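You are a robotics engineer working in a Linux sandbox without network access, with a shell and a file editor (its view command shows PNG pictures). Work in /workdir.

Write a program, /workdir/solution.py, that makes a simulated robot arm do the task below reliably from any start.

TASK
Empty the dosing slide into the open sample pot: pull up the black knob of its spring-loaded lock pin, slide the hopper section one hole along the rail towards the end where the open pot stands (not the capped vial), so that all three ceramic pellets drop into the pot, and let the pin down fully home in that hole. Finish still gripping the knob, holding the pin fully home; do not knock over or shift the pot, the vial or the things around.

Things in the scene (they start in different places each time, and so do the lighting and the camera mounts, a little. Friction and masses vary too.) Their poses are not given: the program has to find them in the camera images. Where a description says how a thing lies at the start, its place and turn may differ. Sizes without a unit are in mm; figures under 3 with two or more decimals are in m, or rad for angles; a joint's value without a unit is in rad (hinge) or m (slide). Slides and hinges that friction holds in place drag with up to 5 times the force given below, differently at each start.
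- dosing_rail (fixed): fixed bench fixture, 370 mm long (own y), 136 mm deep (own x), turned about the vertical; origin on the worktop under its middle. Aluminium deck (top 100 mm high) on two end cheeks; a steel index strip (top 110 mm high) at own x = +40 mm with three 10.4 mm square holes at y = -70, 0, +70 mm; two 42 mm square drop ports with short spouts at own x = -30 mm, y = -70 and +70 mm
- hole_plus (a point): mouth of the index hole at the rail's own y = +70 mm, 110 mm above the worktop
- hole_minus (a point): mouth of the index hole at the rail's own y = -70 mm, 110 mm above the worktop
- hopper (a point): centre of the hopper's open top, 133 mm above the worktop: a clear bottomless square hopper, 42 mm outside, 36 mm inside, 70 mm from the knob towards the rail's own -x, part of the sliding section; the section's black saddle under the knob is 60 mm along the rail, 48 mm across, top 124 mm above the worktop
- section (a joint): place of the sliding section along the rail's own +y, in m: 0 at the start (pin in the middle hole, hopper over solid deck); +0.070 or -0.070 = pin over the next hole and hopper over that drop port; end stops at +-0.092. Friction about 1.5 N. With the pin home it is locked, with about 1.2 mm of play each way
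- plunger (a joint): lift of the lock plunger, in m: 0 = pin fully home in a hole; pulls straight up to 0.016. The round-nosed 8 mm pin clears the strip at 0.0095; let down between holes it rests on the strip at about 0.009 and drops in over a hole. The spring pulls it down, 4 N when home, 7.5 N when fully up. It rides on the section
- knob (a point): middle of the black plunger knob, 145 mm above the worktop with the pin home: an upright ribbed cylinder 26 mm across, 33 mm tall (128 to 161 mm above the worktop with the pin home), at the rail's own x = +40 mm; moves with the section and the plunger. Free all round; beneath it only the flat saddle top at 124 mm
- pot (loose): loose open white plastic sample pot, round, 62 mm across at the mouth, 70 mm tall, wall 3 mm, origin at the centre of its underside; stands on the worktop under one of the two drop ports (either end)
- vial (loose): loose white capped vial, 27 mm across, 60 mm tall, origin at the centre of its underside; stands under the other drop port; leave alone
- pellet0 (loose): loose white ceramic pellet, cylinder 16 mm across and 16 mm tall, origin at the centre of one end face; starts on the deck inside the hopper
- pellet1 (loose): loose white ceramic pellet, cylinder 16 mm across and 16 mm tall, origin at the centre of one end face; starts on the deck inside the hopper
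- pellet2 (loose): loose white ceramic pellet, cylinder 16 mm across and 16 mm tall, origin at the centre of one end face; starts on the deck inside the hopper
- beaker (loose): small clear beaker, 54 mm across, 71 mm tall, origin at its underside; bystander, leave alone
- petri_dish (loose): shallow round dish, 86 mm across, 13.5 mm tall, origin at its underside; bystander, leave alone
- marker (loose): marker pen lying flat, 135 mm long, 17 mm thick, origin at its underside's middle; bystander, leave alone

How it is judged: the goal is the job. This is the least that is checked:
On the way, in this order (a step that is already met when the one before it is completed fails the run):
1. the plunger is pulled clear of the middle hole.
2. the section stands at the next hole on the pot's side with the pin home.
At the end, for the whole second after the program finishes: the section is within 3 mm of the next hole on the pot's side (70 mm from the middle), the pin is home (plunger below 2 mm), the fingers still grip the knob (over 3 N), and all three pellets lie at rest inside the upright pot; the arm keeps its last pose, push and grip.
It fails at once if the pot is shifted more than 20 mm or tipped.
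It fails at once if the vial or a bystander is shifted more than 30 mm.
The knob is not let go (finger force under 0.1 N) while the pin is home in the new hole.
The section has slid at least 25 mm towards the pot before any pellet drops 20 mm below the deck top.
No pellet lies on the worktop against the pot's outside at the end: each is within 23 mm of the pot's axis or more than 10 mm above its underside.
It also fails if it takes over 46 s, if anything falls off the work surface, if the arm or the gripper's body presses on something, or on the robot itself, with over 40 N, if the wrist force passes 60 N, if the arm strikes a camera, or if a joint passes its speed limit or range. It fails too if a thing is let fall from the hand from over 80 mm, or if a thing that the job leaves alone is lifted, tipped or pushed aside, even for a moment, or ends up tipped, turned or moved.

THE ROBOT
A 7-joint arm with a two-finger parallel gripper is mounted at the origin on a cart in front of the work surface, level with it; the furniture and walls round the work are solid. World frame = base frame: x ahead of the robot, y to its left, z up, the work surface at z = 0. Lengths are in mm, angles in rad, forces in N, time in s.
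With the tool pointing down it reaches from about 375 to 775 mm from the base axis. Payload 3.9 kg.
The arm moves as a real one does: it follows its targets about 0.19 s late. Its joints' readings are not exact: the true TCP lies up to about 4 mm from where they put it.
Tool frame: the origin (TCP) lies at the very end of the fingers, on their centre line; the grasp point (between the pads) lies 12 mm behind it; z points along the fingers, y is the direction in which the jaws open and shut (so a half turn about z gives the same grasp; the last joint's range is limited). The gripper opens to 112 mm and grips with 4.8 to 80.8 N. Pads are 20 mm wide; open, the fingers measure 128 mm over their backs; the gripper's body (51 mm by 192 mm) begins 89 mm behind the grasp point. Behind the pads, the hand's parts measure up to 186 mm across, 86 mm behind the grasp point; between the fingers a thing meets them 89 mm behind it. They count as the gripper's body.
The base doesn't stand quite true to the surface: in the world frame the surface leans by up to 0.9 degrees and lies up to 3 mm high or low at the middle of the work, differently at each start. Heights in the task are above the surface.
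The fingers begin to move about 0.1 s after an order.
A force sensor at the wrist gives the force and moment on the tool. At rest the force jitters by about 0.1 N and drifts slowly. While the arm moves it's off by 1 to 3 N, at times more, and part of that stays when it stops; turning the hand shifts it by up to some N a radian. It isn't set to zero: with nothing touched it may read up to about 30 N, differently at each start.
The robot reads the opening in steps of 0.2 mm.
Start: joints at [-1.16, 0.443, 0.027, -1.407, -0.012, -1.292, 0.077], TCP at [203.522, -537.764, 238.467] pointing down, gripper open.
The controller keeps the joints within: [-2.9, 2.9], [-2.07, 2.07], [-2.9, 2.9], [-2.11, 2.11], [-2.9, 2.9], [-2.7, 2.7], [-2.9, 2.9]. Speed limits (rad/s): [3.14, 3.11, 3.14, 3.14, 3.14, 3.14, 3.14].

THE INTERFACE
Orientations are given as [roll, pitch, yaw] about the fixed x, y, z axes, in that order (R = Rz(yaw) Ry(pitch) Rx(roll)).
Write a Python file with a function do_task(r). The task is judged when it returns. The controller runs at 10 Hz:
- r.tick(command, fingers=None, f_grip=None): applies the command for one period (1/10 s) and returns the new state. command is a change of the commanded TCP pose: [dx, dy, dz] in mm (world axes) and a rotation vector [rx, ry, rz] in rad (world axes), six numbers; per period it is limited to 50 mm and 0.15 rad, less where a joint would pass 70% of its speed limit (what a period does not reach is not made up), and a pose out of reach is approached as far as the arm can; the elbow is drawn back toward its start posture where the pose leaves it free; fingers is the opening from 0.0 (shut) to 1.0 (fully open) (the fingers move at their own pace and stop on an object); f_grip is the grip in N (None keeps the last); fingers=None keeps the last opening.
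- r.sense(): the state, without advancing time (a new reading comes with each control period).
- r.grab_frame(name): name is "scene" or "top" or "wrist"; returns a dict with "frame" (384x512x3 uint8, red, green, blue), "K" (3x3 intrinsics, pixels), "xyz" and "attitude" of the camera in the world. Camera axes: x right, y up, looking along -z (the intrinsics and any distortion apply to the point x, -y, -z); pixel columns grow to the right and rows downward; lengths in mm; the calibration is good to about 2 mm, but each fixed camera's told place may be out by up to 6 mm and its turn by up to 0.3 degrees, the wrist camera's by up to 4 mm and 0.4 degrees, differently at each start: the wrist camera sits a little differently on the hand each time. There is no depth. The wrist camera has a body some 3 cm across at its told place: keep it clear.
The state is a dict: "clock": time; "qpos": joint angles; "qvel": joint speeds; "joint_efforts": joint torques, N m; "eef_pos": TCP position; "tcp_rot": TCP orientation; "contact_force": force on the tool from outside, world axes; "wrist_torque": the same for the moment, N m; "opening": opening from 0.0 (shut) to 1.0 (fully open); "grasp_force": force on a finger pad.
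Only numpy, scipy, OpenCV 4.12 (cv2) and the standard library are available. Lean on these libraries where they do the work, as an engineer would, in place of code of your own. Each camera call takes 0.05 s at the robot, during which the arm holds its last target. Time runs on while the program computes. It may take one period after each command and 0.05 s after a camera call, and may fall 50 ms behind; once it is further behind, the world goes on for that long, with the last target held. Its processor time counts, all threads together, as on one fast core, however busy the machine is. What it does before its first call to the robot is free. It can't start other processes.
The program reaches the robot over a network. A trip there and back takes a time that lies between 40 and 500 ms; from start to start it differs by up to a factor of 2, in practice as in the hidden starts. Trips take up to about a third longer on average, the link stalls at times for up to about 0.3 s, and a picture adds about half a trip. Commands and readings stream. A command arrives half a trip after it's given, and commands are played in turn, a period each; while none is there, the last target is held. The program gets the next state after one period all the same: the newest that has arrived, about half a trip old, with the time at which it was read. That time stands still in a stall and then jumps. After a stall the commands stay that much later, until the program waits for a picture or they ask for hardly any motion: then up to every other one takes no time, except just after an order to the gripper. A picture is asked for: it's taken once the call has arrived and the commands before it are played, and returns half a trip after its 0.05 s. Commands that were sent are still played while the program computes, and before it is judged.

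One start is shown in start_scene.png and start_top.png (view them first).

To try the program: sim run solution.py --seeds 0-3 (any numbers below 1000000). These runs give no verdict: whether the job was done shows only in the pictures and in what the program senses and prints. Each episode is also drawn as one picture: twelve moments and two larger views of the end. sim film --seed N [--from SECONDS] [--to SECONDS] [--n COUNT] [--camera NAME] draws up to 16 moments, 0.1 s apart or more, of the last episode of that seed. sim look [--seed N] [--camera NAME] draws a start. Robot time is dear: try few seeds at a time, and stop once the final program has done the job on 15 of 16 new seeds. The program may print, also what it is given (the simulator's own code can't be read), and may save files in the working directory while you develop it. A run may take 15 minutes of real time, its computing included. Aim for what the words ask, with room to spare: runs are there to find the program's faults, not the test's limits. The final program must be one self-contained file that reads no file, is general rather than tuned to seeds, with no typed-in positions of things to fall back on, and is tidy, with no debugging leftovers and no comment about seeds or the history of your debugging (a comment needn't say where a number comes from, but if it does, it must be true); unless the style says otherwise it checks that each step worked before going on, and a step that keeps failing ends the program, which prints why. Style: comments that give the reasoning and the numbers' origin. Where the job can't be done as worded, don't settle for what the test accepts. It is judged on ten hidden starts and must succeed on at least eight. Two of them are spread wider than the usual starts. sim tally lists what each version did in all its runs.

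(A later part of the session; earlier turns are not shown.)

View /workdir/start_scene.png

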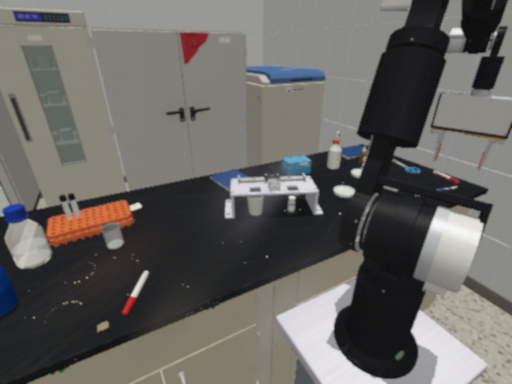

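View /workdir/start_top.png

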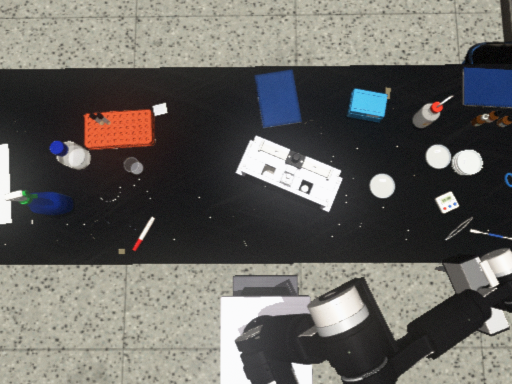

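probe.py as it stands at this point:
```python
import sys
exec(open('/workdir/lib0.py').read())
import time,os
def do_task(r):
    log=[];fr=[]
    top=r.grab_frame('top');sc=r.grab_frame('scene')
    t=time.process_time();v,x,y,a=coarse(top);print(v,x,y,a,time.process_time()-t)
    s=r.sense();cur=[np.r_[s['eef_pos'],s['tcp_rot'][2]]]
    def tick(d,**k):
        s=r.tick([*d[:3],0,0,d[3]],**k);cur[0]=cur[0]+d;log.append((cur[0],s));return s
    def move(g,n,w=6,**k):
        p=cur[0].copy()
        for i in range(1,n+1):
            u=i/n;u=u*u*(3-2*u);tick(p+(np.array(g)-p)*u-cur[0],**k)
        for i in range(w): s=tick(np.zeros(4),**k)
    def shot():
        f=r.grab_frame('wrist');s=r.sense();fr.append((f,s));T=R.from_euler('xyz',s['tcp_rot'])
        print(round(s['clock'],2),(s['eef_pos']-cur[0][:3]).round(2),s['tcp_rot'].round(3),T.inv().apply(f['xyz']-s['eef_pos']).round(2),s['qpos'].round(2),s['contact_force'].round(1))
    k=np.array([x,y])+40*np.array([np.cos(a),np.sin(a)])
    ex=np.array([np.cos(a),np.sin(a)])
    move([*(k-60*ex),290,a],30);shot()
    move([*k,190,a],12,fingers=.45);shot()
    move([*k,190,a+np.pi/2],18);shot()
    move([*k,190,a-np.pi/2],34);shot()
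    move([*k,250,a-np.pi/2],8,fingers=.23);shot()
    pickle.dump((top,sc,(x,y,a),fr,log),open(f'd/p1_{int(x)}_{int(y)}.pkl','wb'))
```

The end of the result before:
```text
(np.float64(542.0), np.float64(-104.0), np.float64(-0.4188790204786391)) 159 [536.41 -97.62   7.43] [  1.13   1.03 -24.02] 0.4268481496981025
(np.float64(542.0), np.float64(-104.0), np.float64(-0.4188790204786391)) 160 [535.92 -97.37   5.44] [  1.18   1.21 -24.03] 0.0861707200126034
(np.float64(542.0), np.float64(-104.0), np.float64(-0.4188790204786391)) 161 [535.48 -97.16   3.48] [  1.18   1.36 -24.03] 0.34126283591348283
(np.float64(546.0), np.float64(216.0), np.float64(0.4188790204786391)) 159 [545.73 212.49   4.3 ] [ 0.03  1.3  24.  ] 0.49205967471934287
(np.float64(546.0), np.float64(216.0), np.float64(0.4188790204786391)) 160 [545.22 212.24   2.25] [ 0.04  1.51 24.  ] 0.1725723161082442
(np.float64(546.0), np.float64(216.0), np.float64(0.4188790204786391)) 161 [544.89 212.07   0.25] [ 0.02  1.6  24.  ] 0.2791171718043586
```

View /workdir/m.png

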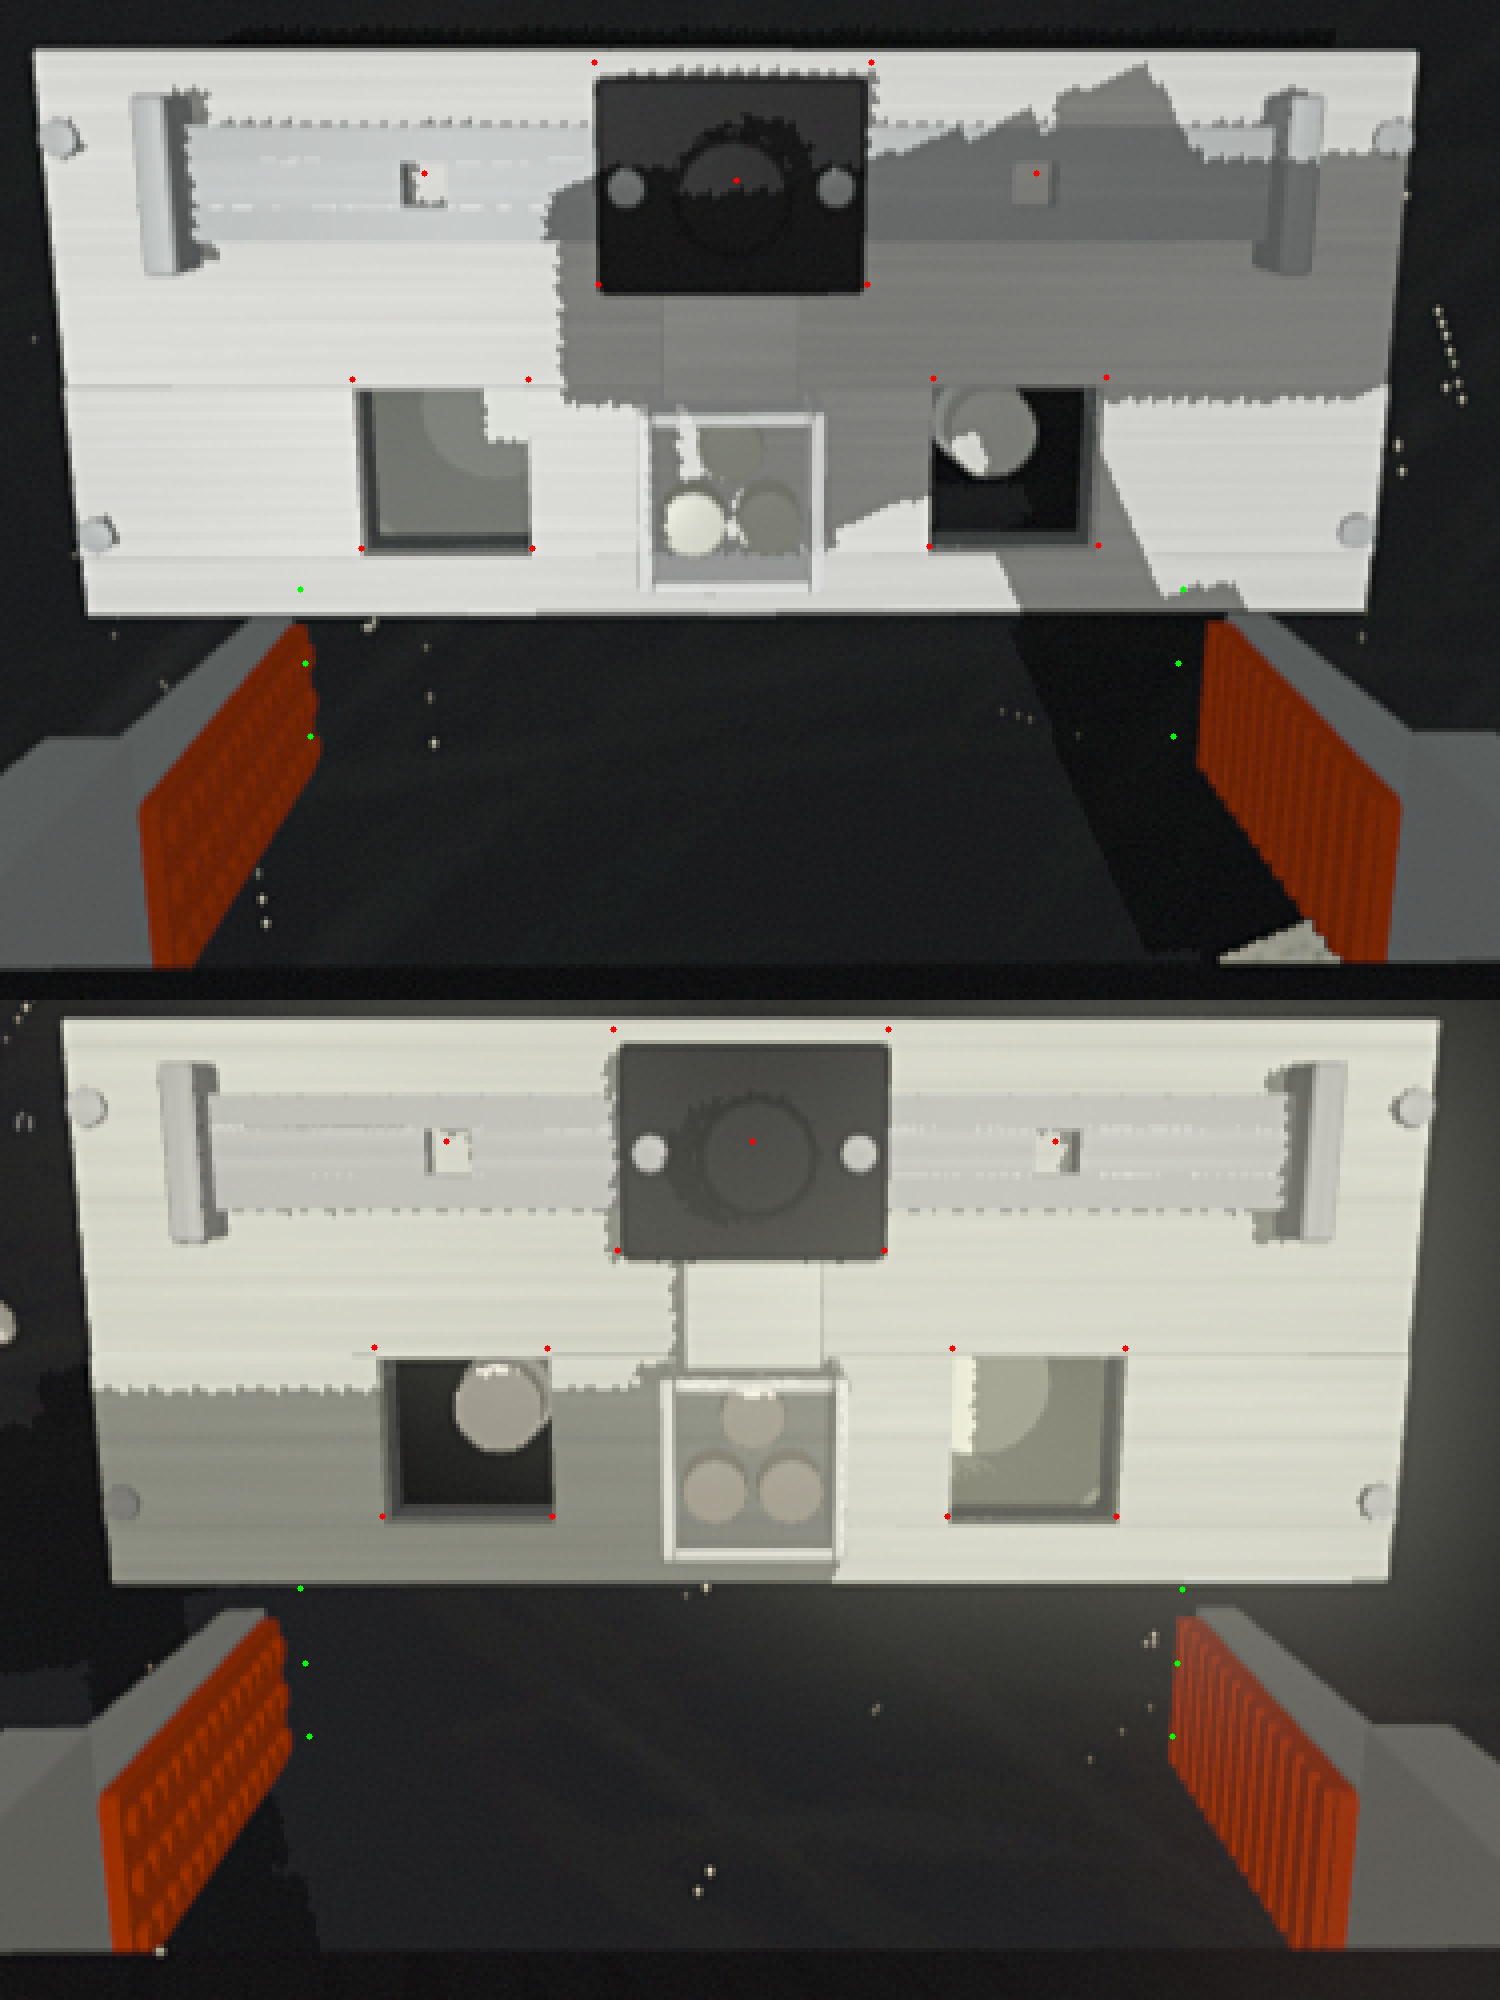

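```bash
cd /workdir; for s in $(seq 0 23); do p=$(sim look --seed $s --camera wrist | awk '{print $2}'); cp $p d/w$s.png; done; cat > t2.py <<'E'
import cv2,numpy as np
np.set_printoptions(precision=1,suppress=True,linewidth=150)
A=[];cr=[]
for s in range(24):
    im=cv2.imread(f'd/w{s}.png');h=cv2.cvtColor(im,cv2.COLOR_BGR2HSV)
    m=((h[...,0]<15)&(h[...,1]>150)&(h[...,2]>40)).astype('u1')
    m[:200]=0
    o=[]
    for sg,sl in((1,slice(80,200)),(-1,slice(310,440))):
        k=np.zeros_like(m);k[:,sl]=m[:,sl];y,x=np.nonzero(k)
        top=y.min();band=(y>top+6)&(y<top+30)
        o+=[np.mean([sg*np.max(sg*x[y==r]) for r in range(top+6,top+30)]),top]
    A.append(o);print(s,np.array(o),(o[0]+o[2])/2,o[2]-o[0]);cr.append(im[200:330,80:440])
A=np.array(A);print(A.mean(0),A.std(0))
cv2.imwrite('m.png',np.vstack([np.hstack(cr[i:i+4]) for i in range(0,24,4)]))
E
python3 t2.py
```

View /workdir/m.png

```text
0 [148.  226.  371.4 226. ] 259.6875 223.45833333333334
1 [140.8 224.  364.  225. ] 252.35416666666666 223.20833333333331
2 [148.3 226.  370.1 227. ] 259.1875 221.79166666666666
3 [145.1 222.  370.2 222. ] 257.64583333333337 225.04166666666669
4 [147.8 218.  367.7 218. ] 257.72916666666663 219.95833333333331
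5 [148.7 214.  370.8 215. ] 259.7708333333333 222.12499999999997
6 [147.  224.  373.2 223. ] 260.1041666666667 226.12500000000003
7 [144.  222.  367.9 222. ] 255.9375 223.95833333333334
8 [143.7 223.  367.3 225. ] 255.52083333333331 223.62499999999997
9 [149.  221.  373.4 222. ] 261.1666666666667 224.41666666666666
10 [142.5 224.  362.6 224. ] 252.54166666666666 220.08333333333331
11 [150.2 225.  370.8 227. ] 260.54166666666663 220.58333333333331
12 [143.8 220.  369.8 221. ] 256.8125 225.95833333333334
13 [149.8 221.  374.8 223. ] 262.2708333333333 224.95833333333334
14 [147.5 224.  370.9 226. ] 259.2291666666667 223.37500000000003
15 [137.2 222.  363.3 223. ] 250.25 226.16666666666666
16 [144.1 226.  369.5 228. ] 256.79166666666663 225.33333333333331
17 [143.5 217.  370.2 219. ] 256.83333333333337 226.66666666666669
18 [146.5 226.  371.5 228. ] 259.0416666666667 225.00000000000003
19 [142.  222.  365.1 223. ] 253.54166666666669 223.16666666666666
20 [145.8 222.  370.3 222. ] 258.0416666666667 224.50000000000003
21 [146.2 219.  370.9 220. ] 258.5208333333333 224.70833333333334
22 [148.2 223.  369.5 223. ] 258.89583333333337 221.29166666666669
23 [145.8 225.  371.6 226. ] 258.7083333333333 225.74999999999997
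[145.6 222.3 369.4 223.2] [3.1 3.  3.1 3.2]
```

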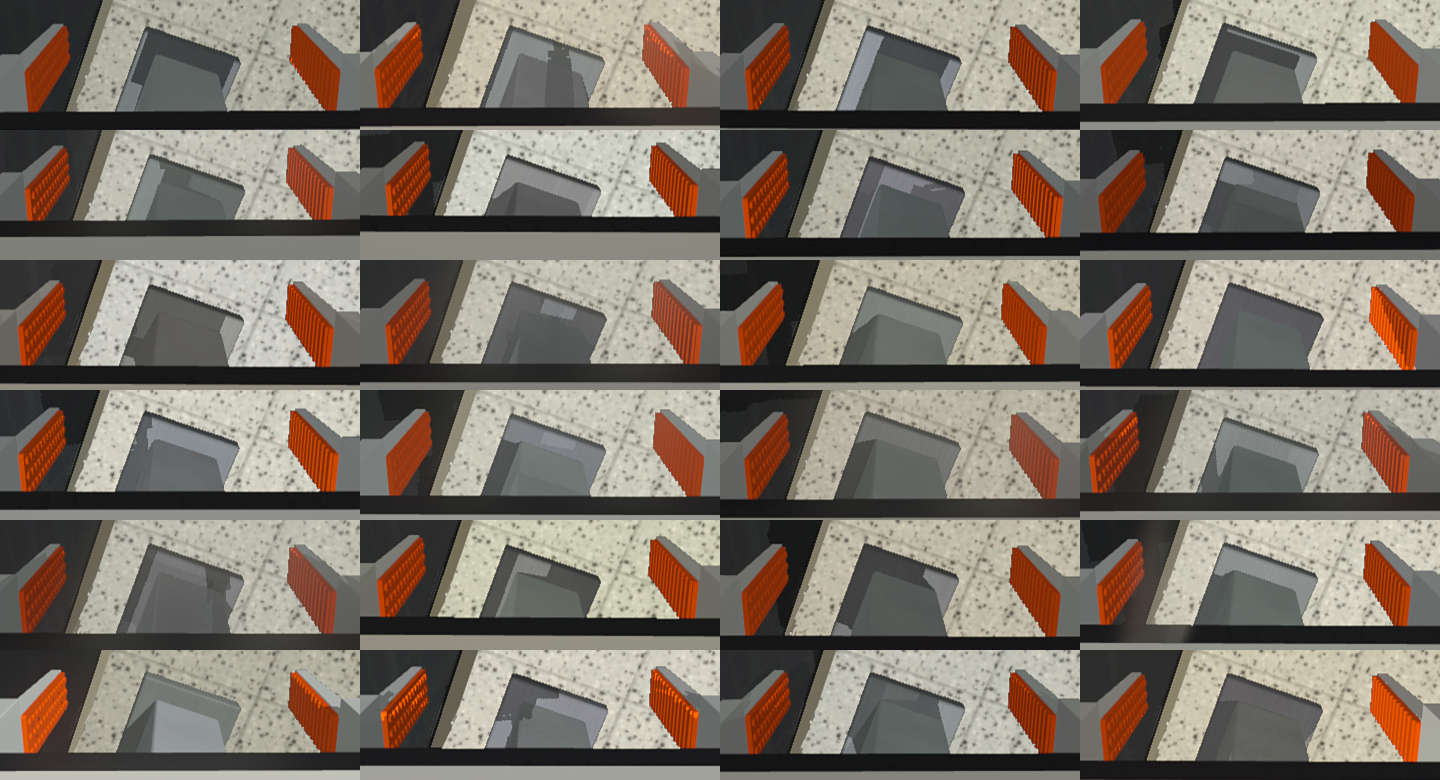

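```bash
cd /workdir; cat > vis.py <<'E'
import cv2
import numpy as np
from scipy.spatial.transform import Rotation

DECK = np.array([[70, 160, 100], [70, -160, 100], [-66, -160, 100], [-66, 160, 100.0]])
SADDLE = np.array([[64, 30, 124], [64, -30, 124], [16, -30, 124], [16, 30, 124.0]])
PAD_CORNERS = np.array([[9, -56, -3], [9, 56, -3.0]])
class Failure(Exception): pass
class View:
    def __init__(self, shot, shift=0.0):
        self.rgb = shot["frame"]
        self.white = self.rgb.min(axis=2).astype(np.float32)
        self.K = np.asarray(shot["K"], float)
        self.pos = np.asarray(shot["xyz"], float) + shift
        self.rot = Rotation.from_euler("xyz", shot["attitude"]) * Rotation.from_euler("x", np.pi)
    def project(self, points):
        p = (points - self.pos) @ self.rot.as_matrix() @ self.K.T
        return p[..., :2] / p[..., 2:]
    def rays(self, pixels):
        return self.rot.apply(np.c_[pixels, np.ones(len(pixels))] @ np.linalg.inv(self.K).T)
    def sample(self, pixels):
        return cv2.remap(self.white, pixels.astype(np.float32), None, cv2.INTER_LINEAR)
class Frame:
    def __init__(self, pos, rot): self.pos, self.rot = np.asarray(pos,float), rot
    def world(self, p): return p @ self.rot.as_matrix().T + self.pos
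    @property
    def yaw(self): return self.rot.as_euler("xyz")[2]
def find_rail(view):
    step=4.;half=50
    xs, ys = np.arange(100, 1050, step), np.arange(-750, 750, step)
    plan = view.sample(view.project(np.stack(np.meshgrid(xs, ys, [100.], indexing="ij"), -1)[:, :, 0]))
    u, v = np.mgrid[-half:half+1, -half:half+1] * step
    best = (-1,)
    for yaw in np.radians(np.arange(-180, 180, 4)):
        x, y = u*np.cos(yaw)+v*np.sin(yaw), v*np.cos(yaw)-u*np.sin(yaw)
        t = (abs(x-2) < 68) & (abs(y) < 165) & ~((abs(x-40) < 24) & (abs(y) < 30))
        _, s, _, (c, r) = cv2.minMaxLoc(cv2.matchTemplate(plan, t.astype(np.float32), cv2.TM_CCOEFF_NORMED))
        best = max(best, (s, xs[r+half], ys[c+half], yaw))
    print('coarse',np.round(best,2))
    return Frame([best[1], best[2], 0], Rotation.from_euler("z", best[3]))
def mount_error(view, hand):
    red, green = view.rgb[..., 0].astype(float), view.rgb[..., 1]
    orange = (red > 50) & (green < 0.6 * red)
    corners = hand.world(PAD_CORNERS)
    seen = []
    for (u, v), inward in zip(view.project(corners).astype(int), (1, -1)):
        win=np.zeros(orange.shape,np.uint8); w=np.s_[v-20:v+60,u-35:u+35]; win[w]=orange[w]
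        n,lab,st,_=cv2.connectedComponentsWithStats(win)
        rows, cols = np.nonzero(lab==1+st[1:,cv2.CC_STAT_AREA].argmax())
        top = rows.min()
        edge = np.mean([inward*np.max(inward*cols[rows==k]) for k in range(top+3, top+15)])
        seen.append([edge+inward*.5, top-.5])
    rays = view.rays(np.array(seen))
    depth = np.linalg.norm(corners[0]-corners[1]) / np.linalg.norm(rays[0]-rays[1])
    return hand.rot.inv().apply(corners.mean(0) - depth*rays.mean(0) - view.pos)
def snap_outline(view, corners, reach, polarity):
    for span in (reach, 3):
        lines = []
        for a, b in zip(corners, np.roll(corners, -1, 0)):
            n = np.array([a[1]-b[1], b[0]-a[0]]); n *= np.sign(n @ (a-corners.mean(0))) / np.linalg.norm(n)
            base = np.linspace(a, b, 70)[8:-8]; o = np.arange(-span, span+.1, .5)
            p = view.sample(base[:, None] + o[:, None]*n)
            if span == reach: p = np.log(p+20)
            d = polarity*(p[:, :-2]-p[:, 2:])
            w = np.clip(d-(.9 if span==reach else .3)*d.max(1, keepdims=True), 1e-9, None); e = w @ o[1:-1] / w.sum(1)
            vx, vy, x0, y0 = cv2.fitLine((base+e[:, None]*n).astype(np.float32), cv2.DIST_WELSCH, 0.7, .01, .01).ravel().astype(float)
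            lines.append(np.cross([x0, y0, 1], [x0+vx, y0+vy, 1]))
        h = np.cross(np.roll(lines, 1, 0), lines); corners = h[:, :2]/h[:, 2:]
    return corners
def measure_rail(view, guess):
    uv = snap_outline(view, view.project(guess.world(DECK)), 30, 1)
    _, rv, tv = cv2.solvePnP(DECK, uv, view.K, None, flags=cv2.SOLVEPNP_SQPNP)
    rv, tv = cv2.solvePnPRefineLM(DECK, uv, view.K, None, rv, tv)
    rail = Frame(view.pos+view.rot.apply(tv.ravel()), view.rot*Rotation.from_rotvec(rv.ravel()))
    e=np.abs(view.project(rail.world(DECK))-uv).max()
    sad=rail.world(SADDLE)
    rays=view.rays(snap_outline(view, view.project(sad), 6, -1))
    seen=view.pos+rays*((sad[:,2]-view.pos[2])/rays[:,2])[:,None]
    print('rail',rail.pos.round(1),rail.rot.as_euler('xyz',degrees=True).round(2),round(e,2),'saddle',rail.rot.inv().apply(seen-sad)[:,:2].round(1).tolist())
    return rail,seen.mean(0)
def port_levels(view, rail):
    g=np.stack(np.meshgrid(np.linspace(-16,16,17),np.linspace(-16,16,17),[100.]),-1)[:,:,0]
    return [np.percentile(view.sample(view.project(rail.world(g+[-30,y,0]))),20) for y in (-70,70)]
E
cat > probe.py <<'E'
exec(open('/workdir/vis.py').read())
import pickle
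np.set_printoptions(precision=2,suppress=True,linewidth=160)
def do_task(r):
    log=[];fr=[]
    top=View(r.grab_frame('top'));w0=r.grab_frame('wrist');s=r.sense()
    hand=lambda s:Frame(s['eef_pos'],Rotation.from_euler('xyz',s['tcp_rot']))
    err=mount_error(View(w0),hand(s));print('mount',err)
    g=find_rail(top);print(port_levels(top,g))
    cur=[np.r_[s['eef_pos'],s['tcp_rot'][2]]];tag=['a']
    def tick(d,**k):
        s=r.tick([*d[:3],0,0,d[3]],**k);cur[0]=cur[0]+d;log.append((tag[0],cur[0],s));return s
    def wait(n,**k):
        return np.mean([tick(np.zeros(4),**k)['contact_force'] for i in range(n)][-2:],0)
    def move(g,n,w=6,**k):
        p=cur[0].copy()
        for i in range(1,n+1):
            u=i/n;u=u*u*(3-2*u);tick(p+(np.array(g)-p)*u-cur[0],**k)
        return wait(w)
    def shot():
        f=r.grab_frame('wrist');s=r.sense();fr.append((f,s));return View(f,hand(s).rot.apply(err))
    move([*g.world(np.array([-30,0,280.])),g.yaw],28)
    v=shot();rail,sad=measure_rail(v,g);pl=port_levels(v,rail);print(pl)
    side=1 if pl[1]>pl[0] else -1
    yaw=rail.yaw+np.pi/2*np.sign(np.arctan2(sad[1],sad[0])-rail.yaw)
    A=Rotation.from_euler('z',rail.yaw).as_matrix()
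    move([*sad+[0,0,60],yaw],17,fingers=.45);shot()
    tag[0]='down';f0=move([*sad+[0,0,13],yaw],10,8)
    step=lambda x,y,z:tick(np.r_[A@[x,y,z],0])
    F=lambda f:(f-f0)@A
    tag[0]='close';f=wait(12,fingers=0,f_grip=10)
    tag[0]='null'
    for i in range(3):
        step(np.clip(F(f)[0]*.08,-1,1),0,0);f=wait(5)
    tag[0]='grip';wait(6,f_grip=40);shot()
    tag[0]='lift'
    for i in range(40):
        s=step(0,0,.6)
        if F(s['contact_force'])[2]<-12:break
    wait(6);shot();tag[0]='back'
    z=r.sense()['eef_pos'][2]
    for i in range(6):step(0,0,-.7)
    wait(6);tag[0]='slide'
    for i in range(47):
        s=step(0,side*70/47,0)
        if np.abs(F(s['contact_force'])).max()>30:break
    wait(8);shot();tag[0]='lower'
    for i in range(36):
        s=step(0,0,-.6)
        if F(s['contact_force'])[2]>5:break
    wait(10);shot()
    pickle.dump((rail.pos,A,sad,f0,side,fr,log),open(f'd/p2_{int(g.pos[0])}_{int(g.pos[1])}.pkl','wb'))
E
sim run probe.py --seeds 2; cat > show.py <<'E'
import pickle,sys,numpy as np,cv2
np.set_printoptions(precision=2,suppress=True,linewidth=160,formatter={'float':lambda x:f'{x:7.2f}'})
p,A,sad,f0,side,fr,log=pickle.load(open(sys.argv[1],'rb'))
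for t,c,s in log:
    if t!='a':print(f"{t:6}{s['clock']:6.2f}",(c[:3]-sad)@A,(s['eef_pos']-sad)@A,(s['contact_force']-f0)@A,f"{s['opening']*112:.1f} {s['grasp_force']:.1f}")
I=[f['frame'] for f,s in fr];cv2.imwrite('m.png',np.vstack([np.hstack(I[:3]),np.hstack(I[3:6])])[...,::-1])
E
python3 show.py d/p2*
```

View /workdir/m.png

```text
seed 2: ran (28.97 s, 0.13 s of it while the program computed)
  peaks (forces smoothed over 0.04 s; joint_speed as a share of its limit): {'wrist_N': 30.07, 'joint_speed': 0.42}
  printed:
    mount [ 2.89 -1.95 -0.89]
    coarse [  0.92 540.   -70.    -0.35]
    [np.float32(121.3), np.float32(20.960157)]
    rail [534.8 -68.    1.4] [  0.58   0.98 -20.4 ] 0.07 saddle [[0.2, -0.0], [-0.6, 0.3], [-0.4, 0.1], [-0.1, -0.3]]
    [np.float32(90.254684), np.float32(20.917383)]
seed 2 drawn, picture: /workdir/pics/film_4_2.png
1 run
down    6.55 [   0.00    0.00   58.68] [   0.18   -0.55   60.67] [   0.30   -0.15   -0.27] 50.4 0.0
down    6.65 [   0.00    0.00   55.11] [   0.19   -0.27   60.56] [   0.07   -0.27   -0.33] 50.4 0.0
down    6.75 [   0.00    0.00   49.85] [   0.33   -0.20   59.75] [   0.39    0.22   -0.13] 50.4 0.0
down    6.85 [   0.00    0.00   43.46] [   1.26   -0.13   57.94] [   0.34   -0.07    0.34] 50.4 0.0
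down    6.95 [   0.00    0.00   36.50] [   2.93    0.29   55.10] [   0.38    0.14    0.47] 50.4 0.0
down    7.04 [   0.00    0.00   29.54] [   2.44    0.25   49.95] [  -0.16    0.38    0.11] 50.4 0.0
down    7.14 [   0.00    0.00   23.15] [   1.42    0.08   42.95] [   1.11    0.53    0.51] 50.4 0.0
down    7.25 [   0.00    0.00   17.89] [   0.86   -0.13   35.26] [  -0.32   -0.47    0.18] 50.4 0.0
down    7.35 [   0.00    0.00   14.32] [   0.53   -0.17   28.52] [  -0.76    0.14   -0.35] 50.4 0.0
down    7.45 [   0.00    0.00   13.00] [   0.34   -0.20   22.64] [   0.18   -0.31   -0.29] 50.4 0.0
down    7.55 [   0.00    0.00   13.00] [   0.20   -0.26   18.08] [   0.18   -0.24   -0.08] 50.4 0.0
down    7.65 [   0.00    0.00   13.00] [   0.12   -0.25   15.34] [  -0.07   -0.42   -0.28] 50.4 0.0
down    7.75 [   0.00    0.00   13.00] [   0.12   -0.28   14.22] [   0.03   -0.15   -0.61] 50.4 0.0
down    7.85 [   0.00    0.00   13.00] [  -0.28   -0.45   13.62] [  -0.16   -0.29   -0.30] 50.4 0.0
down    7.95 [   0.00    0.00   13.00] [  -0.83   -0.55   13.15] [  -0.11   -0.31   -0.10] 50.4 0.0
down    8.05 [   0.00    0.00   13.00] [  -1.49   -0.72   12.67] [   0.12    0.03    0.11] 50.4 0.0
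down    8.15 [   0.00    0.00   13.00] [  -1.97   -0.84   12.30] [   0.14   -0.07   -0.04] 50.4 0.0
down    8.25 [   0.00    0.00   13.00] [  -1.21   -0.67   12.75] [  -0.14    0.07    0.04] 50.4 0.0
close   8.35 [   0.00    0.00   13.00] [  -0.59   -0.50   13.14] [   0.02    0.05    0.05] 50.4 0.0
close   8.45 [   0.00    0.00   13.00] [  -0.26   -0.45   13.35] [   0.34   -0.13   -0.21] 50.0 0.0
close   8.55 [   0.00    0.00   13.00] [  -0.05   -0.36   13.48] [   0.19   -0.06   -0.26] 40.7 0.0
close   8.65 [   0.00    0.00   13.00] [   0.09   -0.33   13.54] [   0.26   -0.15   -0.19] 28.7 0.0
close   8.75 [   0.00    0.00   13.00] [   0.43   -0.33   13.56] [   0.59   -0.46   -0.08] 24.6 10.0
close   8.85 [   0.00    0.00   13.00] [   0.43   -0.29   13.56] [   0.50   -0.43   -0.68] 24.6 10.0
close   8.95 [   0.00    0.00   13.00] [   0.45   -0.32   13.57] [   0.39   -0.57   -0.71] 24.6 10.0
close   9.05 [   0.00    0.00   13.00] [   0.46   -0.29   13.55] [   0.38   -0.76   -0.70] 24.6 10.0
close   9.15 [   0.00    0.00   13.00] [   0.46   -0.27   13.56] [   0.16   -0.87   -0.76] 24.6 10.0
close   9.24 [   0.00    0.00   13.00] [   0.48   -0.25   13.56] [  -0.09   -0.86   -0.77] 24.6 10.0
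close   9.35 [   0.00    0.00   13.00] [   0.49   -0.29   13.58] [  -0.26   -0.88   -0.75] 24.6 10.0
close   9.44 [   0.00    0.00   13.00] [   0.50   -0.26   13.57] [  -0.45   -1.09   -0.65] 24.6 10.0
null    9.55 [  -0.03   -0.00   13.00] [   0.49   -0.23   13.56] [  -0.85   -1.10   -0.61] 24.6 10.0
null    9.62 [  -0.03   -0.00   13.00] [   0.49   -0.25   13.54] [  -0.89   -1.22   -0.72] 24.6 10.0
null    9.75 [  -0.03   -0.00   13.00] [   0.50   -0.23   13.57] [  -0.56   -1.28   -0.73] 24.6 10.0
null    9.85 [  -0.03   -0.00   13.00] [   0.47   -0.25   13.54] [  -0.12   -1.24   -1.51] 24.6 10.0
null    9.94 [  -0.03   -0.00   13.00] [   0.43   -0.27   13.56] [   0.22   -1.40   -1.81] 24.6 10.0
null   10.04 [  -0.03   -0.00   13.00] [   0.45   -0.25   13.58] [   0.33   -1.07   -2.18] 24.6 10.0
null   10.15 [  -0.01   -0.00   13.00] [   0.42   -0.23   13.58] [   0.79   -1.15   -2.59] 24.6 10.0
null   10.25 [  -0.01   -0.00   13.00] [   0.41   -0.25   13.59] [   1.05   -1.21   -3.02] 24.6 10.0
null   10.35 [  -0.01   -0.00   13.00] [   0.41   -0.24   13.60] [   1.09   -1.15   -3.23] 24.6 10.0
null   10.44 [  -0.01   -0.00   13.00] [   0.41   -0.22   13.62] [   1.58   -1.02   -3.30] 24.6 10.0
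null   10.55 [  -0.01   -0.00   13.00] [   0.38   -0.24   13.59] [   1.61   -0.94   -3.70] 24.6 10.0
null   10.65 [  -0.01   -0.00   13.00] [   0.36   -0.26   13.61] [   1.86   -1.05   -3.85] 24.6 10.0
null   10.75 [   0.13   -0.00   13.00] [   0.38   -0.26   13.61] [   2.06   -0.92   -4.25] 24.6 10.0
null   10.85 [   0.13   -0.00   13.00] [   0.36   -0.25   13.61] [   2.31   -1.01   -4.27] 24.6 10.0
null   10.95 [   0.13   -0.00   13.00] [   0.38   -0.25   13.61] [   2.30   -0.98   -4.24] 24.6 10.0
null   11.04 [   0.13   -0.00   13.00] [   0.36   -0.25   13.60] [   2.26   -0.79   -4.28] 24.6 10.0
null   11.15 [   0.13   -0.00   13.00] [   0.40   -0.26   13.63] [   2.38   -0.95   -4.70] 24.6 10.0
null   11.25 [   0.13   -0.00   13.00] [   0.38   -0.27   13.64] [   2.23   -0.75   -4.72] 24.6 10.0
grip   11.35 [   0.13   -0.00   13.00] [   0.35   -0.24   13.63] [   2.50   -0.80   -4.52] 24.6 10.0
grip   11.45 [   0.13   -0.00   13.00] [   0.37   -0.25   13.61] [   2.53   -0.96   -4.91] 24.2 40.0
grip   11.55 [   0.13   -0.00   13.00] [   0.40   -0.22   13.62] [   2.47   -0.70   -4.69] 24.2 40.0
grip   11.65 [   0.13   -0.00   13.00] [   0.38   -0.24   13.63] [   2.35   -0.96   -4.59] 24.2 40.0
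grip   11.75 [   0.13   -0.00   13.00] [   0.38   -0.24   13.62] [   2.41   -0.82   -4.80] 24.2 40.0
grip   11.85 [   0.13   -0.00   13.00] [   0.36   -0.27   13.60] [   2.97   -0.67   -4.73] 24.2 40.0
lift   12.16 [   0.13   -0.00   13.60] [   0.37   -0.24   13.66] [   2.82   -0.58   -4.84] 24.2 40.0
lift   12.27 [   0.13   -0.00   14.20] [   0.39   -0.25   13.71] [   2.76   -0.70   -4.65] 24.2 40.0
lift   12.37 [   0.13   -0.00   14.80] [   0.36   -0.25   13.90] [   2.93   -0.42   -4.89] 24.2 40.0
lift   12.47 [   0.13   -0.00   15.40] [   0.36   -0.25   14.23] [   3.22   -0.66   -4.88] 24.2 40.0
lift   12.57 [   0.13   -0.00   16.00] [   0.34   -0.26   14.54] [   3.53   -0.36   -5.15] 24.2 40.0
lift   12.66 [   0.13   -0.00   16.60] [   0.34   -0.28   14.85] [   3.55   -0.43   -4.89] 24.2 40.0
lift   12.76 [   0.13   -0.00   17.20] [   0.37   -0.25   15.23] [   3.79   -0.44   -4.89] 24.2 40.0
lift   12.87 [   0.13   -0.00   17.80] [   0.32   -0.27   15.58] [   3.76   -0.02   -4.79] 24.2 40.0
lift   12.97 [   0.13   -0.00   18.40] [   0.31   -0.25   15.91] [   4.41   -0.24   -5.09] 24.2 40.0
lift   13.07 [   0.13   -0.00   19.00] [   0.31   -0.31   16.29] [   4.79    0.00   -5.50] 24.2 40.0
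lift   13.17 [   0.13   -0.00   19.60] [   0.29   -0.31   16.59] [   5.12   -0.00   -5.11] 24.2 40.0
lift   13.27 [   0.13   -0.00   20.20] [   0.30   -0.30   16.93] [   5.11    0.27   -5.42] 24.2 40.0
lift   13.37 [   0.13   -0.00   20.80] [   0.28   -0.31   17.71] [   5.15    0.04   -5.69] 24.2 40.0
lift   13.47 [   0.13   -0.00   21.40] [   0.30   -0.33   18.45] [   5.00   -0.10   -5.71] 24.2 40.0
lift   13.57 [   0.13   -0.00   22.00] [   0.30   -0.32   19.04] [   4.76    0.06   -5.93] 24.2 40.0
lift   13.67 [   0.13   -0.00   22.60] [   0.30   -0.34   19.63] [   5.41    0.09   -6.05] 24.2 40.0
lift   13.76 [   0.13   -0.00   23.20] [   0.28   -0.33   20.14] [   5.45    0.00   -6.43] 24.2 40.0
lift   13.87 [   0.13   -0.00   23.80] [   0.30   -0.34   20.79] [   5.59    0.07   -6.66] 24.2 40.0
lift   13.97 [   0.13   -0.00   24.40] [   0.31   -0.35   21.36] [   5.42    0.19   -6.40] 24.2 40.0
lift   14.07 [   0.13   -0.00   25.00] [   0.30   -0.36   21.93] [   5.63    0.11   -6.77] 24.2 40.0
lift   14.17 [   0.13   -0.00   25.60] [   0.28   -0.37   22.50] [   5.85    0.18   -6.67] 24.2 40.0
lift   14.27 [   0.13   -0.00   26.20] [   0.29   -0.37   23.09] [   5.36    0.31   -7.01] 24.2 40.0
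lift   14.37 [   0.13   -0.00   26.80] [   0.28   -0.41   23.68] [   5.64    0.22   -7.18] 24.2 40.0
lift   14.47 [   0.13   -0.00   27.40] [   0.27   -0.39   24.24] [   5.38    0.13   -7.09] 24.2 40.0
lift   14.57 [   0.13   -0.00   28.00] [   0.30   -0.42   24.85] [   5.49    0.25   -7.16] 24.2 40.0
lift   14.67 [   0.13   -0.00   28.60] [   0.28   -0.37   25.40] [   5.75    0.61   -7.03] 24.2 40.0
lift   14.77 [   0.13   -0.00   29.20] [   0.28   -0.38   25.98] [   5.59    0.20   -7.55] 24.2 40.0
lift   14.87 [   0.13   -0.00   29.80] [   0.25   -0.42   26.54] [   5.71    0.01   -7.72] 24.2 40.0
lift   14.97 [   0.13   -0.00   30.40] [   0.28   -0.41   27.15] [   5.46   -0.11   -7.69] 24.2 40.0
lift   15.07 [   0.13   -0.00   31.00] [   0.27   -0.39   27.72] [   5.35    0.08   -7.65] 24.2 40.0
lift   15.17 [   0.13   -0.00   31.60] [   0.27   -0.43   28.29] [   5.20    0.10   -8.03] 24.2 40.0
lift   15.26 [   0.13   -0.00   32.20] [   0.25   -0.41   28.82] [   5.25    0.03   -8.14] 24.2 40.0
lift   15.36 [   0.13   -0.00   32.80] [   0.27   -0.43   29.39] [   5.44    0.20   -8.01] 24.2 40.0
lift   15.47 [   0.13   -0.00   33.40] [   0.25   -0.47   29.71] [   6.70   -0.10  -12.29] 24.2 40.0
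lift   15.57 [   0.13   -0.00   33.40] [   0.19   -0.42   29.77] [   7.62    0.02  -16.88] 24.2 40.0
lift   15.67 [   0.13   -0.00   33.40] [   0.17   -0.45   29.80] [   8.79   -0.07  -20.28] 24.2 40.0
lift   15.77 [   0.13   -0.00   33.40] [   0.16   -0.41   29.83] [   9.10   -0.12  -22.07] 24.2 40.0
lift   15.87 [   0.13   -0.00   33.40] [   0.11   -0.41   29.83] [   9.17   -0.09  -23.08] 24.2 40.0
lift   15.97 [   0.13   -0.00   33.40] [   0.14   -0.40   29.84] [   9.74   -0.36  -23.89] 24.2 40.0
lift   16.07 [   0.13   -0.00   33.40] [   0.13   -0.40   29.85] [   9.77   -0.26  -24.35] 24.2 40.0
back   16.35 [   0.13   -0.00   32.70] [   0.09   -0.44   29.85] [  10.57   -0.14  -25.68] 24.2 40.0
back   16.45 [   0.13   -0.00   32.00] [   0.10   -0.40   29.88] [  10.54   -0.28  -25.86] 24.2 40.0
back   16.55 [   0.13   -0.00   31.30] [   0.12   -0.40   29.89] [  10.93   -0.16  -26.11] 24.2 40.0
back   16.65 [   0.13   -0.00   30.60] [   0.08   -0.39   29.87] [  11.03   -0.16  -26.50] 24.2 40.0
back   16.75 [   0.13   -0.00   29.90] [   0.07   -0.40   29.89] [  11.44   -0.07  -27.02] 24.2 40.0
back   16.79 [   0.13   -0.00   29.20] [   0.08   -0.43   29.89] [  11.69   -0.10  -27.28] 24.2 40.0
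back   16.95 [   0.13   -0.00   29.20] [   0.09   -0.38   29.88] [  10.69   -0.38  -27.38] 24.2 40.0
back   17.05 [   0.13   -0.00   29.20] [   0.13   -0.40   29.87] [   9.51   -0.58  -27.11] 24.2 40.0
back   17.15 [   0.13   -0.00   29.20] [   0.16   -0.39   29.90] [   8.87   -0.52  -27.05] 24.2 40.0
back   17.24 [   0.13   -0.00   29.20] [   0.17   -0.41   29.89] [   8.72   -0.77  -27.19] 24.2 40.0
back   17.35 [   0.13   -0.00   29.20] [   0.14   -0.40   29.88] [   8.82   -0.60  -27.30] 24.2 40.0
back   17.45 [   0.13   -0.00   29.20] [   0.17   -0.38   29.90] [   8.79   -0.72  -27.57] 24.2 40.0
slide  17.55 [   0.13   -1.49   29.20] [   0.16   -0.38   29.89] [   8.71   -0.74  -27.83] 24.2 40.0
slide  17.65 [   0.13   -2.98   29.20] [   0.15   -0.39   29.91] [   9.02   -0.79  -27.97] 24.2 40.0
slide  17.74 [   0.13   -4.47   29.20] [   0.15   -0.40   29.92] [   8.86   -0.62  -27.86] 24.2 40.0
slide  17.85 [   0.13   -5.96   29.20] [   0.16   -0.42   29.91] [   8.48   -0.08  -27.66] 24.2 40.0
slide  17.95 [   0.13   -7.45   29.20] [   0.15   -0.43   29.89] [   7.99    0.29  -27.47] 24.2 40.0
slide  18.05 [   0.13   -8.94   29.20] [   0.17   -0.47   29.86] [   8.20    1.39  -22.76] 24.2 40.0
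slide  18.15 [   0.13  -10.43   29.20] [   0.19   -0.50   29.80] [   7.95    2.12  -20.25] 24.2 40.0
slide  18.25 [   0.13  -11.91   29.20] [   0.20   -0.62   29.74] [   7.10    5.01  -15.76] 24.2 40.0
slide  18.35 [   0.13  -13.40   29.20] [   0.25   -1.49   29.69] [   6.25    4.70  -11.99] 24.2 40.0
slide  18.45 [   0.13  -14.89   29.20] [   0.26   -2.79   29.60] [   4.41    5.01   -7.93] 24.2 40.0
slide  18.54 [   0.13  -16.38   29.20] [   0.27   -4.41   29.47] [   4.67    4.79   -8.37] 24.2 40.0
slide  18.65 [   0.13  -17.87   29.20] [   0.25   -6.11   29.43] [   5.21    4.70   -8.04] 24.2 40.0
slide  18.75 [   0.13  -19.36   29.20] [   0.25   -7.54   29.57] [   5.38    4.82   -9.42] 24.2 40.0
slide  18.85 [   0.13  -20.85   29.20] [   0.23   -9.07   29.58] [   5.57    4.99   -9.53] 24.2 40.0
slide  18.95 [   0.13  -22.34   29.20] [   0.21  -10.50   29.53] [   5.21    5.13   -9.65] 24.2 40.0
slide  18.97 [   0.13  -23.83   29.20] [   0.22  -10.76   29.54] [   5.13    5.18   -9.68] 24.2 40.0
slide  19.14 [   0.13  -25.32   29.20] [   0.20  -13.33   29.52] [   5.24    4.56   -9.81] 24.2 40.0
slide  19.25 [   0.13  -26.81   29.20] [   0.20  -14.68   29.53] [   5.11    4.50   -9.67] 24.2 40.0
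slide  19.35 [   0.13  -28.30   29.20] [   0.18  -15.49   29.48] [   5.17    4.61   -9.65] 24.2 40.0
slide  19.45 [   0.13  -29.79   29.20] [   0.20  -16.60   29.50] [   5.25    4.94   -9.91] 24.2 40.0
slide  19.55 [   0.13  -31.28   29.20] [   0.17  -17.94   29.47] [   5.07    4.73  -10.03] 24.2 40.0
slide  19.65 [   0.13  -32.77   29.20] [   0.19  -19.39   29.46] [   5.12    4.65   -9.97] 24.2 40.0
slide  19.75 [   0.13  -34.26   29.20] [   0.18  -20.90   29.44] [   4.94    4.57   -9.91] 24.2 40.0
slide  19.85 [   0.13  -35.74   29.20] [   0.15  -22.40   29.42] [   4.89    4.27  -10.13] 24.2 40.0
slide  19.95 [   0.13  -37.23   29.20] [   0.13  -23.85   29.39] [   5.28    4.95  -10.50] 24.2 40.0
slide  20.05 [   0.13  -38.72   29.20] [   0.13  -25.32   29.39] [   4.88    4.55  -10.12] 24.2 40.0
slide  20.15 [   0.13  -40.21   29.20] [   0.12  -26.84   29.37] [   4.99    4.59  -10.54] 24.2 40.0
slide  20.25 [   0.13  -41.70   29.20] [   0.11  -28.32   29.37] [   4.99    4.80  -10.39] 24.2 40.0
slide  20.35 [   0.13  -43.19   29.20] [   0.13  -29.79   29.36] [   4.95    4.35  -10.46] 24.2 40.0
slide  20.44 [   0.13  -44.68   29.20] [   0.11  -31.14   29.33] [   4.81    4.72  -10.16] 24.2 40.0
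slide  20.55 [   0.13  -46.17   29.20] [   0.09  -32.78   29.30] [   4.88    4.56  -10.71] 24.2 40.0
slide  20.65 [   0.13  -47.66   29.20] [   0.10  -34.23   29.30] [   4.60    4.97  -10.54] 24.2 40.0
slide  20.75 [   0.13  -49.15   29.20] [   0.06  -35.75   29.25] [   4.55    4.92  -10.48] 24.2 40.0
slide  20.85 [   0.13  -50.64   29.20] [   0.08  -37.20   29.27] [   4.62    4.47  -10.64] 24.2 40.0
slide  20.95 [   0.13  -52.13   29.20] [   0.06  -38.68   29.26] [   4.74    4.58  -10.65] 24.2 40.0
slide  21.05 [   0.13  -53.62   29.20] [   0.06  -40.20   29.26] [   4.39    5.23  -10.48] 24.2 40.0
slide  21.15 [   0.13  -55.11   29.20] [   0.06  -41.67   29.23] [   4.32    4.52  -10.84] 24.2 40.0
slide  21.25 [   0.13  -56.60   29.20] [   0.06  -43.15   29.22] [   4.09    4.80  -10.97] 24.2 40.0
slide  21.35 [   0.13  -58.09   29.20] [   0.04  -44.62   29.17] [   4.37    4.81  -10.87] 24.2 40.0
slide  21.45 [   0.13  -59.57   29.20] [   0.04  -46.08   29.17] [   4.28    4.46  -10.97] 24.2 40.0
slide  21.55 [   0.13  -61.06   29.20] [   0.03  -47.62   29.16] [   4.53    4.70  -11.10] 24.2 40.0
slide  21.65 [   0.13  -62.55   29.20] [   0.02  -49.08   29.16] [   4.16    4.37  -10.85] 24.2 40.0
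slide  21.75 [   0.13  -64.04   29.20] [   0.02  -50.57   29.12] [   4.19    4.39  -10.93] 24.2 40.0
slide  21.85 [   0.13  -65.53   29.20] [  -0.00  -52.07   29.13] [   4.67    4.16  -11.25] 24.2 40.0
slide  21.94 [   0.13  -67.02   29.20] [  -0.04  -53.41   29.14] [   3.76    4.11   -9.80] 24.2 40.0
slide  22.05 [   0.13  -68.51   29.20] [  -0.06  -54.99   29.15] [   4.79    4.27  -10.76] 24.2 40.0
slide  22.14 [   0.13  -70.00   29.20] [  -0.07  -56.38   29.15] [   4.42    4.59  -10.71] 24.2 40.0
slide  22.25 [   0.13  -70.00   29.20] [  -0.09  -58.03   29.09] [   3.92    4.42  -10.63] 24.2 40.0
slide  22.35 [   0.13  -70.00   29.20] [  -0.06  -59.57   29.11] [   4.09    4.73  -11.00] 24.2 40.0
slide  22.44 [   0.13  -70.00   29.20] [  -0.10  -60.97   29.08] [   3.86    3.93  -11.17] 24.2 40.0
slide  22.55 [   0.13  -70.00   29.20] [  -0.10  -62.31   29.13] [   3.65    4.02   -9.06] 24.2 40.0
slide  22.65 [   0.13  -70.00   29.20] [  -0.08  -62.85   29.14] [   2.82    4.05  -11.67] 24.2 40.0
slide  22.75 [   0.13  -70.00   29.20] [  -0.10  -63.04   29.12] [   3.65    4.15   -9.42] 24.2 40.0
slide  22.85 [   0.13  -70.00   29.20] [  -0.08  -63.16   29.13] [   3.51    4.16   -9.44] 24.2 40.0
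slide  22.95 [   0.13  -70.00   29.20] [  -0.10  -63.24   29.11] [   3.48    4.43   -9.34] 24.2 40.0
lower  23.27 [   0.13  -70.00   28.60] [  -0.09  -63.40   29.12] [   3.03    4.13   -9.22] 24.2 40.0
lower  23.38 [   0.13  -70.00   28.00] [  -0.10  -63.39   29.11] [   3.12    4.27   -9.04] 24.2 40.0
lower  23.48 [   0.13  -70.00   27.40] [  -0.12  -63.44   29.05] [   3.33    4.17   -7.75] 24.2 40.0
lower  23.57 [   0.13  -70.00   26.80] [  -0.10  -63.43   28.79] [   3.27    4.30   -7.75] 24.2 40.0
lower  23.68 [   0.13  -70.00   26.20] [  -0.10  -63.46   28.52] [   3.10    4.54   -7.76] 24.2 40.0
lower  23.77 [   0.13  -70.00   25.60] [  -0.09  -63.52   28.28] [   3.06    4.45   -7.65] 24.2 40.0
lower  23.88 [   0.13  -70.00   25.00] [  -0.10  -63.50   27.98] [   2.89    4.13   -7.53] 24.2 40.0
lower  23.97 [   0.13  -70.00   24.40] [  -0.09  -63.54   27.74] [   2.60    4.19   -7.67] 24.2 40.0
lower  24.07 [   0.13  -70.00   23.80] [  -0.09  -63.55   27.44] [   2.73    4.35   -7.42] 24.2 40.0
lower  24.18 [   0.13  -70.00   23.20] [  -0.10  -63.58   27.16] [   2.81    4.61   -7.39] 24.2 40.0
lower  24.24 [   0.13  -70.00   22.60] [  -0.12  -63.58   26.98] [   2.52    4.59   -7.26] 24.2 40.0
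lower  24.38 [   0.13  -70.00   22.00] [  -0.06  -63.60   26.64] [   2.51    4.36   -7.34] 24.2 40.0
lower  24.48 [   0.13  -70.00   21.40] [  -0.08  -63.99   26.06] [   1.97    4.69   -6.88] 24.2 40.0
lower  24.57 [   0.13  -70.00   20.80] [  -0.09  -65.30   25.19] [   1.77    4.34   -7.02] 24.2 40.0
lower  24.68 [   0.13  -70.00   20.20] [  -0.08  -66.80   24.44] [   1.31    4.05   -7.10] 24.2 40.0
lower  24.77 [   0.13  -70.00   19.60] [  -0.06  -67.85   23.91] [   0.36    4.47   -7.11] 24.2 40.0
lower  24.88 [   0.13  -70.00   19.00] [  -0.05  -68.63   22.85] [   0.45    4.44   -6.32] 24.2 40.0
lower  24.98 [   0.13  -70.00   18.40] [  -0.04  -69.14   21.50] [  -0.09    4.55   -6.35] 24.2 40.0
lower  25.07 [   0.13  -70.00   17.80] [  -0.05  -69.64   20.43] [  -0.35    4.36   -6.48] 24.2 40.0
lower  25.18 [   0.13  -70.00   17.20] [  -0.04  -69.89   19.59] [  -0.58    4.63   -6.39] 24.2 40.0
lower  25.27 [   0.13  -70.00   16.60] [  -0.03  -69.96   18.88] [  -0.92    4.40   -6.15] 24.2 40.0
lower  25.38 [   0.13  -70.00   16.00] [  -0.01  -70.04   18.24] [  -1.40    4.47   -6.01] 24.2 40.0
lower  25.48 [   0.13  -70.00   15.40] [  -0.00  -70.10   17.65] [  -1.97    4.22   -5.47] 24.2 40.0
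lower  25.57 [   0.13  -70.00   14.80] [   0.01  -70.10   17.01] [  -1.78    4.24   -5.26] 24.2 40.0
lower  25.67 [   0.13  -70.00   14.20] [   0.04  -70.15   16.47] [  -1.96    4.42   -5.13] 24.2 40.0
lower  25.77 [   0.13  -70.00   13.60] [   0.01  -70.13   15.78] [  -2.34    4.25   -5.09] 24.2 40.0
lower  25.88 [   0.13  -70.00   13.00] [   0.02  -70.16   15.21] [  -2.22    4.27   -4.99] 24.2 40.0
lower  25.97 [   0.13  -70.00   12.40] [   0.03  -70.16   14.68] [  -2.34    4.30   -4.78] 24.2 40.0
lower  26.07 [   0.13  -70.00   11.80] [   0.04  -70.14   14.03] [  -2.26    4.27   -4.54] 24.2 40.0
lower  26.17 [   0.13  -70.00   11.20] [   0.01  -70.16   13.50] [  -2.05    4.22   -4.80] 24.2 40.0
lower  26.27 [   0.13  -70.00   10.60] [   0.04  -70.15   12.93] [  -2.91    4.17   -0.81] 24.2 40.0
lower  26.38 [   0.13  -70.00   10.00] [   0.08  -70.18   12.89] [  -4.12    4.02    1.17] 24.2 40.0
lower  26.48 [   0.13  -70.00    9.40] [   0.09  -70.35   12.84] [  -4.42    4.03    5.47] 24.2 40.0
lower  26.57 [   0.13  -70.00    9.40] [   0.13  -70.74   12.81] [  -5.30    3.93    8.56] 24.2 40.0
lower  26.68 [   0.13  -70.00    9.40] [   0.14  -70.86   12.76] [  -6.22    3.81   11.87] 24.2 40.0
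lower  26.77 [   0.13  -70.00    9.40] [   0.15  -71.09   12.73] [  -6.64    3.77   12.98] 24.2 40.0
lower  26.88 [   0.13  -70.00    9.40] [   0.17  -71.08   12.74] [  -6.87    3.59   13.58] 24.2 40.0
lower  26.98 [   0.13  -70.00    9.40] [   0.13  -71.13   12.71] [  -7.06    3.54   13.71] 24.2 40.0
lower  27.07 [   0.13  -70.00    9.40] [   0.14  -71.13   12.73] [  -7.04    3.62   13.83] 24.2 40.0
lower  27.18 [   0.13  -70.00    9.40] [   0.15  -71.11   12.73] [  -6.95    3.66   13.87] 24.2 40.0
lower  27.27 [   0.13  -70.00    9.40] [   0.14  -71.09   12.71] [  -6.94    3.60   13.95] 24.2 40.0
lower  27.38 [   0.13  -70.00    9.40] [   0.15  -71.11   12.73] [  -7.01    3.51   13.90] 24.2 40.0
lower  27.47 [   0.13  -70.00    9.40] [   0.16  -71.13   12.71] [  -6.93    3.54   14.06] 24.2 40.0
```

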